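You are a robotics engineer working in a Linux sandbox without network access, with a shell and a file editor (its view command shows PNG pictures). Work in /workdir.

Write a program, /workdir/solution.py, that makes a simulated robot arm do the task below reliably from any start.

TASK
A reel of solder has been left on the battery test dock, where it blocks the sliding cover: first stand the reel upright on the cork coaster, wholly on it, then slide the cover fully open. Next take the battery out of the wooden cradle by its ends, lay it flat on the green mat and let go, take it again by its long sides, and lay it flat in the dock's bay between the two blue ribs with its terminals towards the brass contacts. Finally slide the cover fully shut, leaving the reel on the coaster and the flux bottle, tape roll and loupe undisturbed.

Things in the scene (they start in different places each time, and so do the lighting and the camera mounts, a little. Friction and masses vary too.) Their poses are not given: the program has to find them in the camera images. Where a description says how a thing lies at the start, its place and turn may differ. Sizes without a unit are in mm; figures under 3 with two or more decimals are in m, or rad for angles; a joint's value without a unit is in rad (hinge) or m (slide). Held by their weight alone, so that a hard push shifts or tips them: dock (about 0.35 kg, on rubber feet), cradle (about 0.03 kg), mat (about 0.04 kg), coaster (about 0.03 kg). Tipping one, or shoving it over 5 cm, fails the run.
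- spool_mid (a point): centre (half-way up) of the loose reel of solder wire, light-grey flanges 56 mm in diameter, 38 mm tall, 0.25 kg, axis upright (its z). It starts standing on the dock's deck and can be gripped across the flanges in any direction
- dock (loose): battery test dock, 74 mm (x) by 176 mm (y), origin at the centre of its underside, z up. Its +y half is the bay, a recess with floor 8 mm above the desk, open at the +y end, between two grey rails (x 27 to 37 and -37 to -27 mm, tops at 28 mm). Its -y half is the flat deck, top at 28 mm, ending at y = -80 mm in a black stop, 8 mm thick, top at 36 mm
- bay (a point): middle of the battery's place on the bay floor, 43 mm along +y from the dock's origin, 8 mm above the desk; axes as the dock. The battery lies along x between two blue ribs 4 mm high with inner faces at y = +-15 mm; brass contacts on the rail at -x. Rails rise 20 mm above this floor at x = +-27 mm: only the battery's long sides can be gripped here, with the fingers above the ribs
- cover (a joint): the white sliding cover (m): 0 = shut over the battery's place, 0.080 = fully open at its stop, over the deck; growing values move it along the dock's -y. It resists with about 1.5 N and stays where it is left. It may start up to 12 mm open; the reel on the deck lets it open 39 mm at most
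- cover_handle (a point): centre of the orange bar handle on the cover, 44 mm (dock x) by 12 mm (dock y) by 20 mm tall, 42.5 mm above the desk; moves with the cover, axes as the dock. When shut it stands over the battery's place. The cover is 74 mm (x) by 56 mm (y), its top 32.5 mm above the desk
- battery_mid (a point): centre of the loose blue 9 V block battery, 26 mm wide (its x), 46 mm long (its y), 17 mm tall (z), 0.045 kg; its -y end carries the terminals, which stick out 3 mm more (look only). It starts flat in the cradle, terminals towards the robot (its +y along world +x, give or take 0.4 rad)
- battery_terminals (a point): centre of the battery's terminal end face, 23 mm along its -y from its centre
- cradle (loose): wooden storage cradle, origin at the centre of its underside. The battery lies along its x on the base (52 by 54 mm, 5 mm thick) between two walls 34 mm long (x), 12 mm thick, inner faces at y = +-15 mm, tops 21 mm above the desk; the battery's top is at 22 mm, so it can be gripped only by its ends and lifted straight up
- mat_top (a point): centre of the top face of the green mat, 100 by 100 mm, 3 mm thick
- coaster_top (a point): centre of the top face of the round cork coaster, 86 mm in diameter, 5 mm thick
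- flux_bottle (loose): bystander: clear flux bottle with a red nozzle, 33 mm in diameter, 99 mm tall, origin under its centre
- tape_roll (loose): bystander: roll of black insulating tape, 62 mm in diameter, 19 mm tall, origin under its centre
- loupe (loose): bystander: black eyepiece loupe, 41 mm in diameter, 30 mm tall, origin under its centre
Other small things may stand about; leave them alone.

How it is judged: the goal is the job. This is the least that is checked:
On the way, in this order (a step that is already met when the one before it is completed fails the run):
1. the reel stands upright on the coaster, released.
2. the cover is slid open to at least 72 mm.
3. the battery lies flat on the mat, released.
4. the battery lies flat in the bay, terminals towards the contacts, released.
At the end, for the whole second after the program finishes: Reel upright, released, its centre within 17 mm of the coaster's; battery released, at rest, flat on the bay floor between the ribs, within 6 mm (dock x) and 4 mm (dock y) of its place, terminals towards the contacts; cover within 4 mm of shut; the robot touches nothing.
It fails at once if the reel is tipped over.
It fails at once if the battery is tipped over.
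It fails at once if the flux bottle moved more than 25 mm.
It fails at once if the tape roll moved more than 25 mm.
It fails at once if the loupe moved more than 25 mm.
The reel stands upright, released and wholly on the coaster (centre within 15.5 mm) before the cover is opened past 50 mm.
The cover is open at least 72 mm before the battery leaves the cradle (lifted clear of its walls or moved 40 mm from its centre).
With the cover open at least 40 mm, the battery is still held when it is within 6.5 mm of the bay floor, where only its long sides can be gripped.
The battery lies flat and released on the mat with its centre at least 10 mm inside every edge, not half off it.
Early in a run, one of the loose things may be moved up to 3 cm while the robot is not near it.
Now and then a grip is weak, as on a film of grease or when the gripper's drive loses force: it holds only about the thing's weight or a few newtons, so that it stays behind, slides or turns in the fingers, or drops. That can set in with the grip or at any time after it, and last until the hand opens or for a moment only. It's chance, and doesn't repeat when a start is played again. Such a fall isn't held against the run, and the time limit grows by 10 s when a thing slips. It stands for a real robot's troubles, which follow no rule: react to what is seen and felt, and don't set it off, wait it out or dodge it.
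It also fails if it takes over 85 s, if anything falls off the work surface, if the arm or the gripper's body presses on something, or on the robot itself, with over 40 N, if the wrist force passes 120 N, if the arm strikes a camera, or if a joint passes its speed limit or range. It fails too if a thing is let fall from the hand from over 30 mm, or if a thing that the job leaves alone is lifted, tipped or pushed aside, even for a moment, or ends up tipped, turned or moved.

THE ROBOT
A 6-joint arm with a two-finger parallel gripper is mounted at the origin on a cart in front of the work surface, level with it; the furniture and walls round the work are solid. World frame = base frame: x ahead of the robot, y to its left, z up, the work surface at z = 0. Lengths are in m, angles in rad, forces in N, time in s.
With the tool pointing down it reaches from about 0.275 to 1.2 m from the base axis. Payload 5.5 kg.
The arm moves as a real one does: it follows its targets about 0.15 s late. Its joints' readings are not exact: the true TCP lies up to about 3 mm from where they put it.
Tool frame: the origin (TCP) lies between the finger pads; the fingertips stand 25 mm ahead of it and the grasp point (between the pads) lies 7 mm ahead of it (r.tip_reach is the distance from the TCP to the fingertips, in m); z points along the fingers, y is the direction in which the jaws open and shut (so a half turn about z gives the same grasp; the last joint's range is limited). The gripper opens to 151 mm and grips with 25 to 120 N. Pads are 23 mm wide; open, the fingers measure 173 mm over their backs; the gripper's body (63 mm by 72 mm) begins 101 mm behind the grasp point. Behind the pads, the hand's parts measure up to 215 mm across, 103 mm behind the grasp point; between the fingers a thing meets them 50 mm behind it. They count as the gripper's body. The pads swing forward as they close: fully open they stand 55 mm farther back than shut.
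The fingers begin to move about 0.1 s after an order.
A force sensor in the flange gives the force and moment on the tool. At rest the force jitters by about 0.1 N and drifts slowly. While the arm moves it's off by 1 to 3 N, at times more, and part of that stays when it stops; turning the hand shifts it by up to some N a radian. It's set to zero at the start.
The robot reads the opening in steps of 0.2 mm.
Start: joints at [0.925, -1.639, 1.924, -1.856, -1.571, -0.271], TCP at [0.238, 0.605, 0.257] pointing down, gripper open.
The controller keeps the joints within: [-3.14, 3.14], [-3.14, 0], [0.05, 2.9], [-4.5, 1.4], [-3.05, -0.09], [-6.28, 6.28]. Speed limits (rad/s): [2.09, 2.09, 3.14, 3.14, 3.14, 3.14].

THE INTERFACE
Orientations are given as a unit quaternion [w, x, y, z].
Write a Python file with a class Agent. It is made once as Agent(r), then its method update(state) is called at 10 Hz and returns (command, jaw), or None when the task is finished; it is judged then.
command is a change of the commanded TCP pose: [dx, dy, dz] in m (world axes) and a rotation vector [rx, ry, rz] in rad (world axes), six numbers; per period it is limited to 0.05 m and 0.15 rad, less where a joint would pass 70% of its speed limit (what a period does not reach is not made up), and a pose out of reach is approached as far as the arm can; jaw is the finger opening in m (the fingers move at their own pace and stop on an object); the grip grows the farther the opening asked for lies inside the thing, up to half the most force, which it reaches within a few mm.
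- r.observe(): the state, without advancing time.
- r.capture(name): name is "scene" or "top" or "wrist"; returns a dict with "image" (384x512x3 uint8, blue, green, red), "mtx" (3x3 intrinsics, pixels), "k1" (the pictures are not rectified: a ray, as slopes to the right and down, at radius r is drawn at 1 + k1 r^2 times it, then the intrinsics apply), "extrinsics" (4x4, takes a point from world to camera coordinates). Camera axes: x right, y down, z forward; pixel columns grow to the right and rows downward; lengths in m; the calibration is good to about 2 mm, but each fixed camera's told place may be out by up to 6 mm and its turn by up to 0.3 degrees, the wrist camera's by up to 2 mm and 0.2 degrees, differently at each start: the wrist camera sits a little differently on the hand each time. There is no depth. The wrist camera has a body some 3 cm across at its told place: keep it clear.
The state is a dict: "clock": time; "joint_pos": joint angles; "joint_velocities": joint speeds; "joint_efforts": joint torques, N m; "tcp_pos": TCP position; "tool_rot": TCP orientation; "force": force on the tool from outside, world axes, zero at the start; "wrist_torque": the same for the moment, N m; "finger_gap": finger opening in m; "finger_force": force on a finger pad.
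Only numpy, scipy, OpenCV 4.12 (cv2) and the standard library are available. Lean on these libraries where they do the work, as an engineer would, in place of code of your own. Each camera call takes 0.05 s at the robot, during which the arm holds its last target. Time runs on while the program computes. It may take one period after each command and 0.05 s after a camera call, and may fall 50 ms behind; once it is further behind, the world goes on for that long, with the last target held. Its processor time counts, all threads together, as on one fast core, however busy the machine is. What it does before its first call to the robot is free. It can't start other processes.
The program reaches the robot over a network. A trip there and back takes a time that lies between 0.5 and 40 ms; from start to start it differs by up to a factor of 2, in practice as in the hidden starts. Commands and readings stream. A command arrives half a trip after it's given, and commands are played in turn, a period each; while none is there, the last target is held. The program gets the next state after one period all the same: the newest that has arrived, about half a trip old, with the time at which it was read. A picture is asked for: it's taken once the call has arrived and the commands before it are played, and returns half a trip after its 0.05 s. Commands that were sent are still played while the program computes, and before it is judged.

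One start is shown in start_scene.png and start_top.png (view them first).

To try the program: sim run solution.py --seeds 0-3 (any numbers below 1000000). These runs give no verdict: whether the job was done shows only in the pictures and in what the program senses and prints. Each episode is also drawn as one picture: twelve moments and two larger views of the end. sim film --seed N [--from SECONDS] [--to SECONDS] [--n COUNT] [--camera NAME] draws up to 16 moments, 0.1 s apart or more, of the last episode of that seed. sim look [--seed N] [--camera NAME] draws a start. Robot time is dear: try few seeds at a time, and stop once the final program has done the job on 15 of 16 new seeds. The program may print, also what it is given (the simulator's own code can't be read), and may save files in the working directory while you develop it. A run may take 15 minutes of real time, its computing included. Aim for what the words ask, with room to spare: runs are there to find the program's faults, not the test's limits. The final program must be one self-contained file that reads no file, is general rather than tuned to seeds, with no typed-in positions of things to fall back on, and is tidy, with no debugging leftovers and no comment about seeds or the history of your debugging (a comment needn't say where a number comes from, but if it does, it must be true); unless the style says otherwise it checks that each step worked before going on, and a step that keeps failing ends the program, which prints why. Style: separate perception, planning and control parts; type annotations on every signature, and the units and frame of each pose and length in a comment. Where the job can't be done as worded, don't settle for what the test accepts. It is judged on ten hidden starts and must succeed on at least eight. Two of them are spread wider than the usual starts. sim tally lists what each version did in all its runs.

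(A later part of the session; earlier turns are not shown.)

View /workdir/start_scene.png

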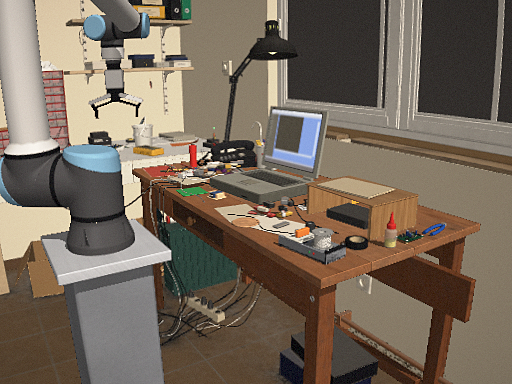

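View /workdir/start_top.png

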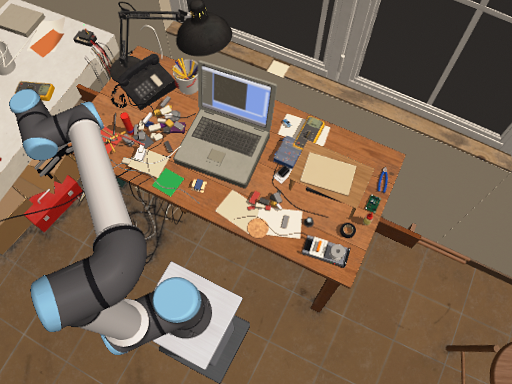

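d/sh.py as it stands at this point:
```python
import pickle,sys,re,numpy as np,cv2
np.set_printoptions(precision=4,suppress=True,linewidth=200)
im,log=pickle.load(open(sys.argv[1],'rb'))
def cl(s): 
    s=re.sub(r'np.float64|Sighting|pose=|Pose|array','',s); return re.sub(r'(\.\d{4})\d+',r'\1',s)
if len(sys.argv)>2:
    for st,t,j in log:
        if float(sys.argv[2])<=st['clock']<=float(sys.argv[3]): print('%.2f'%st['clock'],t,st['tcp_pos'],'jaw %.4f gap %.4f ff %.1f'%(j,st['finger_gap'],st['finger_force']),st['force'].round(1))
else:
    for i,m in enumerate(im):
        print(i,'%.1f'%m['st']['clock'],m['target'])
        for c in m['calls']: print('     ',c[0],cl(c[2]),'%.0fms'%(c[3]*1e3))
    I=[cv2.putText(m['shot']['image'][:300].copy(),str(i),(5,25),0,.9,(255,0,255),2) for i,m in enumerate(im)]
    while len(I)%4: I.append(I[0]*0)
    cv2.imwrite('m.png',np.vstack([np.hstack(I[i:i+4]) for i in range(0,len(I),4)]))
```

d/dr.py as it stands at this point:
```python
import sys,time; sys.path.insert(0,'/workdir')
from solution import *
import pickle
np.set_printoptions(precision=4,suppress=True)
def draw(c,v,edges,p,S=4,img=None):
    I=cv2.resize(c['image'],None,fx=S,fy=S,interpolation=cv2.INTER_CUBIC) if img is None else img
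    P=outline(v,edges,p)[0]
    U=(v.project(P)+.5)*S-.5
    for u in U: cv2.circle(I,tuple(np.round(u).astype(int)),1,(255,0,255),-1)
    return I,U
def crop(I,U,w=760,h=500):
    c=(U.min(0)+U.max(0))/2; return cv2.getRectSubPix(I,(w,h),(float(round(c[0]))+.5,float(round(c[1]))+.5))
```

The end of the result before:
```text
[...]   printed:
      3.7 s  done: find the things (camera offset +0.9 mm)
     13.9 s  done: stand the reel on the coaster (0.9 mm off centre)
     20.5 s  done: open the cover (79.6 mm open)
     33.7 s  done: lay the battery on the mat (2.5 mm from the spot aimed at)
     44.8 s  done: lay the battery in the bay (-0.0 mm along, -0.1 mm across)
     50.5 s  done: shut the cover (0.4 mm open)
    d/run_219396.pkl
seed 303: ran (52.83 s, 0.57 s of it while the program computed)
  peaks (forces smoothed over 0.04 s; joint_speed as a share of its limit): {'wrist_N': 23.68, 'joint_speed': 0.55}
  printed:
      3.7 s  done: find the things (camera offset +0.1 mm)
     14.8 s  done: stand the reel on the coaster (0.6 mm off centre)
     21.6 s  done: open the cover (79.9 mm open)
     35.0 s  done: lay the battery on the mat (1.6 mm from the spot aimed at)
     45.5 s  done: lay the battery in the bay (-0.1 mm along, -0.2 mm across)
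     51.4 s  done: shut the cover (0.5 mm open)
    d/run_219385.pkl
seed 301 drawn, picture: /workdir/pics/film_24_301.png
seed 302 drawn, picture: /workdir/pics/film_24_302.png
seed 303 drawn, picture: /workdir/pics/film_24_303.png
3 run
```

```bash
cd /workdir/d; python3 sh.py run_219396.pkl | cut -c1-150; cat > t3.py <<'E'
from dr import *
import glob
for f in sorted(glob.glob('run_21[89]*.pkl')):
    im,log=pickle.load(open(f,'rb')); out=[]
    # commanded z at each grip / release, and force in the slow phase
    for a,b in zip(log,log[1:]):
        if b[2]-a[2]>.005 and a[0]['finger_force']>40 and a[2]>.012: out.append('%d:%.1f'%(round(a[2]*1e3),a[1][2]*1e3))
    v=View(im[1]['shot']); pl=Plan(v,im[1]['target'][:2],.33,.08); n=ndimage.label(ndimage.binary_opening(pl.red-pl.green>1.3,iterations=2))[1]
    print(f,out,'red blobs',n,'reelhead %.2f'%(im[3]['target'][3]-im[2]['target'][3]))
E
python3 t3.py
```

View /workdir/d/m.png

```text
0 1.7 [0.49 0.25 0.3  0.  ]
      camera_shift 0.0008 8ms
      find_coaster ((xy=([ 0.4339, -0.0180]), z=0.0, yaw=0.0, cover=0.0), score=0.8328) 111ms
      find_mat ((xy=([0.4617, 0.3431]), z=0.0, yaw=0.0, cover=0.0), score=1.0067) 20ms
      fit_battery ((xy=([0.4553, 0.2037]), z=(0.005), yaw=(0.3057), cover=(0.0)), score=0.9655) 8ms
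      find_battery ((xy=([0.4553, 0.2037]), z=(0.005), yaw=(0.3057), cover=(0.0)), score=0.9655) 24ms
1 3.7 [ 0.49 -0.2   0.3   0.  ]
      camera_shift 0.0009 9ms
      find_coaster ((xy=([ 0.4343, -0.0181]), z=0.0, yaw=0.0, cover=0.0), score=0.8278) 32ms
      find_mat None 12ms
      find_battery None 8ms
2 5.3 [ 0.4591 -0.4301  0.14   -0.0189]
      find_reel ((xy=([ 0.5388, -0.4261]), z=0.028, yaw=0.0, cover=0.0), score=0.8244) 8ms
3 7.5 [ 0.5389 -0.4262  0.0609 -0.0201]
      find_reel ((xy=([ 0.5383, -0.4267]), z=(0.0280), yaw=(-0.0201), cover=0.0), score=0.8454) 15ms
      find_held -0.0005 15ms
4 10.2 [ 0.4089 -0.0181  0.1449  0.    ]
      find_coaster ((xy=([ 0.4347, -0.0189]), z=0.0, yaw=0.0, cover=0.0), score=0.6908) 4ms
      find_reel ((xy=([ 0.4083, -0.0184]), z=(0.1120), yaw=(0.0), cover=0.0), score=0.8678) 12ms
      find_held -0.0006 12ms
5 13.9 [ 0.3547 -0.0189  0.14    0.    ]
      find_reel ((xy=([ 0.4338, -0.0191]), z=0.005, yaw=0.0, cover=0.0), score=0.8892) 4ms
      find_coaster ((xy=([ 0.4347, -0.0189]), z=0.0, yaw=0.0, cover=0.0), score=0.8414) 8ms
6 15.6 [ 0.4602 -0.3808  0.14   -0.0201]
      find_dock ((xy=([ 0.5401, -0.3825]), z=(0.0011), yaw=(-0.0192), cover=(0.0104)), score=0.8494) 109ms
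7 20.5 [ 0.4602 -0.381   0.14   -0.0201]
      find_dock ((xy=([ 0.5405 , -0.3833]), z=(0.0013), yaw=(-0.0206), cover=(0.0796)), score=0.8796) 132ms
8 23.0 [0.4795 0.1275 0.14   1.8765]
      fit_battery ((xy=([0.4596, 0.2015]), z=(0.005), yaw=(0.3026), cover=(0.0)), score=1.0) 12ms
      find_battery ((xy=([0.4596, 0.2015]), z=(0.005), yaw=(0.3026), cover=(0.0)), score=1.0) 16ms
9 25.2 [0.4596 0.2015 0.0321 1.8735]
      find_held -0.0008 12ms
10 27.1 [0.4612 0.3182 0.14   1.5502]
      find_mat ((xy=([0.4869, 0.3401]), z=0.0, yaw=0.0, cover=0.0), score=0.9684) 4ms
11 27.9 [0.4865 0.3151 0.14   1.5502]
      find_mat ((xy=([0.4870, 0.3386]), z=0.0, yaw=0.0, cover=0.0), score=0.9870) 4ms
      find_held -0.0007 8ms
12 33.7 [ 0.4071  0.3403  0.14   -0.0206]
      fit_battery ((xy=([0.4855, 0.3405]), z=(0.003), yaw=(-0.0264), cover=(0.0)), score=1.0) 12ms
      find_battery ((xy=([0.4855, 0.3405]), z=(0.003), yaw=(-0.0264), cover=(0.0)), score=1.0) 12ms
13 34.1 [ 0.4055  0.3426  0.14   -0.0265]
      fit_battery ((xy=([0.4854, 0.3405]), z=(0.003), yaw=(-0.0290), cover=(0.0)), score=1.0) 16ms
      find_battery ((xy=([0.4854, 0.3405]), z=(0.003), yaw=(-0.0290), cover=(0.0)), score=1.0) 16ms
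14 36.3 [ 0.4854  0.3405  0.0349 -0.029 ]
      find_held -0.0007 12ms
15 40.1 [ 0.5414 -0.3404  0.1439 -0.0206]
      find_dock ((xy=([ 0.5403, -0.3833 ]), z=(0.0007), yaw=(-0.0236), cover=(0.0799)), score=0.6736) 143ms
      find_held -0.0014 16ms
16 44.8 [ 0.4609 -0.3602  0.14   -0.0206]
      find_dock ((xy=([ 0.5404, -0.3834]), z=(0.0018), yaw=(-0.0212), cover=(0.0798)), score=0.9375) 164ms
      fit_battery ((xy=([ 0.5412, -0.3405]), z=(0.008), yaw=(-0.0287), cover=(0.0)), score=0.7931) 12ms
17 45.5 [ 0.4604 -0.3817  0.14   -0.0213]
      find_dock ((xy=([ 0.5404 , -0.3834]), z=(0.0015), yaw=(-0.0209), cover=(0.0795)), score=0.8402) 104ms
18 50.5 [ 0.4605 -0.3817  0.14   -0.0213]
      find_dock ((xy=([ 0.5405, -0.3832]), z=(0.0008), yaw=(-0.0216), cover=(0.0004)), score=0.9060) 104ms
run_218033.pkl ['47:37.6', '37:30.9', '17:41.8'] red blobs 1 reelhead 0.00
run_218034.pkl ['47:38.0', '37:31.2', '17:41.3'] red blobs 1 reelhead 0.00
run_218036.pkl ['47:37.7', '37:30.9', '17:41.6'] red blobs 1 reelhead 0.00
run_218040.pkl ['47:38.0'] red blobs 1 reelhead 0.00
run_218466.pkl ['47:37.9', '37:31.2', '17:41.4'] red blobs 1 reelhead 0.00
run_218502.pkl ['47:37.9', '37:31.2', '17:41.4'] red blobs 1 reelhead 0.00
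run_218517.pkl ['47:40.8', '37:31.1', '17:41.1'] red blobs 1 reelhead 0.00
run_218529.pkl ['47:38.0', '17:41.3'] red blobs 1 reelhead 0.00
run_218623.pkl ['47:37.8', '37:30.8', '17:41.6'] red blobs 1 reelhead 0.00
run_218646.pkl ['47:38.0', '37:31.3', '17:41.2'] red blobs 1 reelhead 0.00
run_218840.pkl [] red blobs 1 reelhead 0.00
run_218933.pkl ['47:38.0', '17:41.4'] red blobs 1 reelhead 0.00
run_218947.pkl ['47:38.8', '37:31.0', '17:41.5'] red blobs 1 reelhead 0.00
run_219148.pkl [] red blobs 1 reelhead 0.00
run_219221.pkl ['47:37.7', '37:30.7', '17:41.5'] red blobs 1 reelhead 0.00
run_219242.pkl ['47:38.5', '37:31.2'] red blobs 1 reelhead 0.00
Traceback (most recent call last):
  File "/workdir/d/t3.py", line 4, in <module>
    im,log=pickle.load(open(f,'rb')); out=[]
           ~~~~~~~~~~~^^^^^^^^^^^^^^
_pickle.UnpicklingError: invalid load key, '+'.
```

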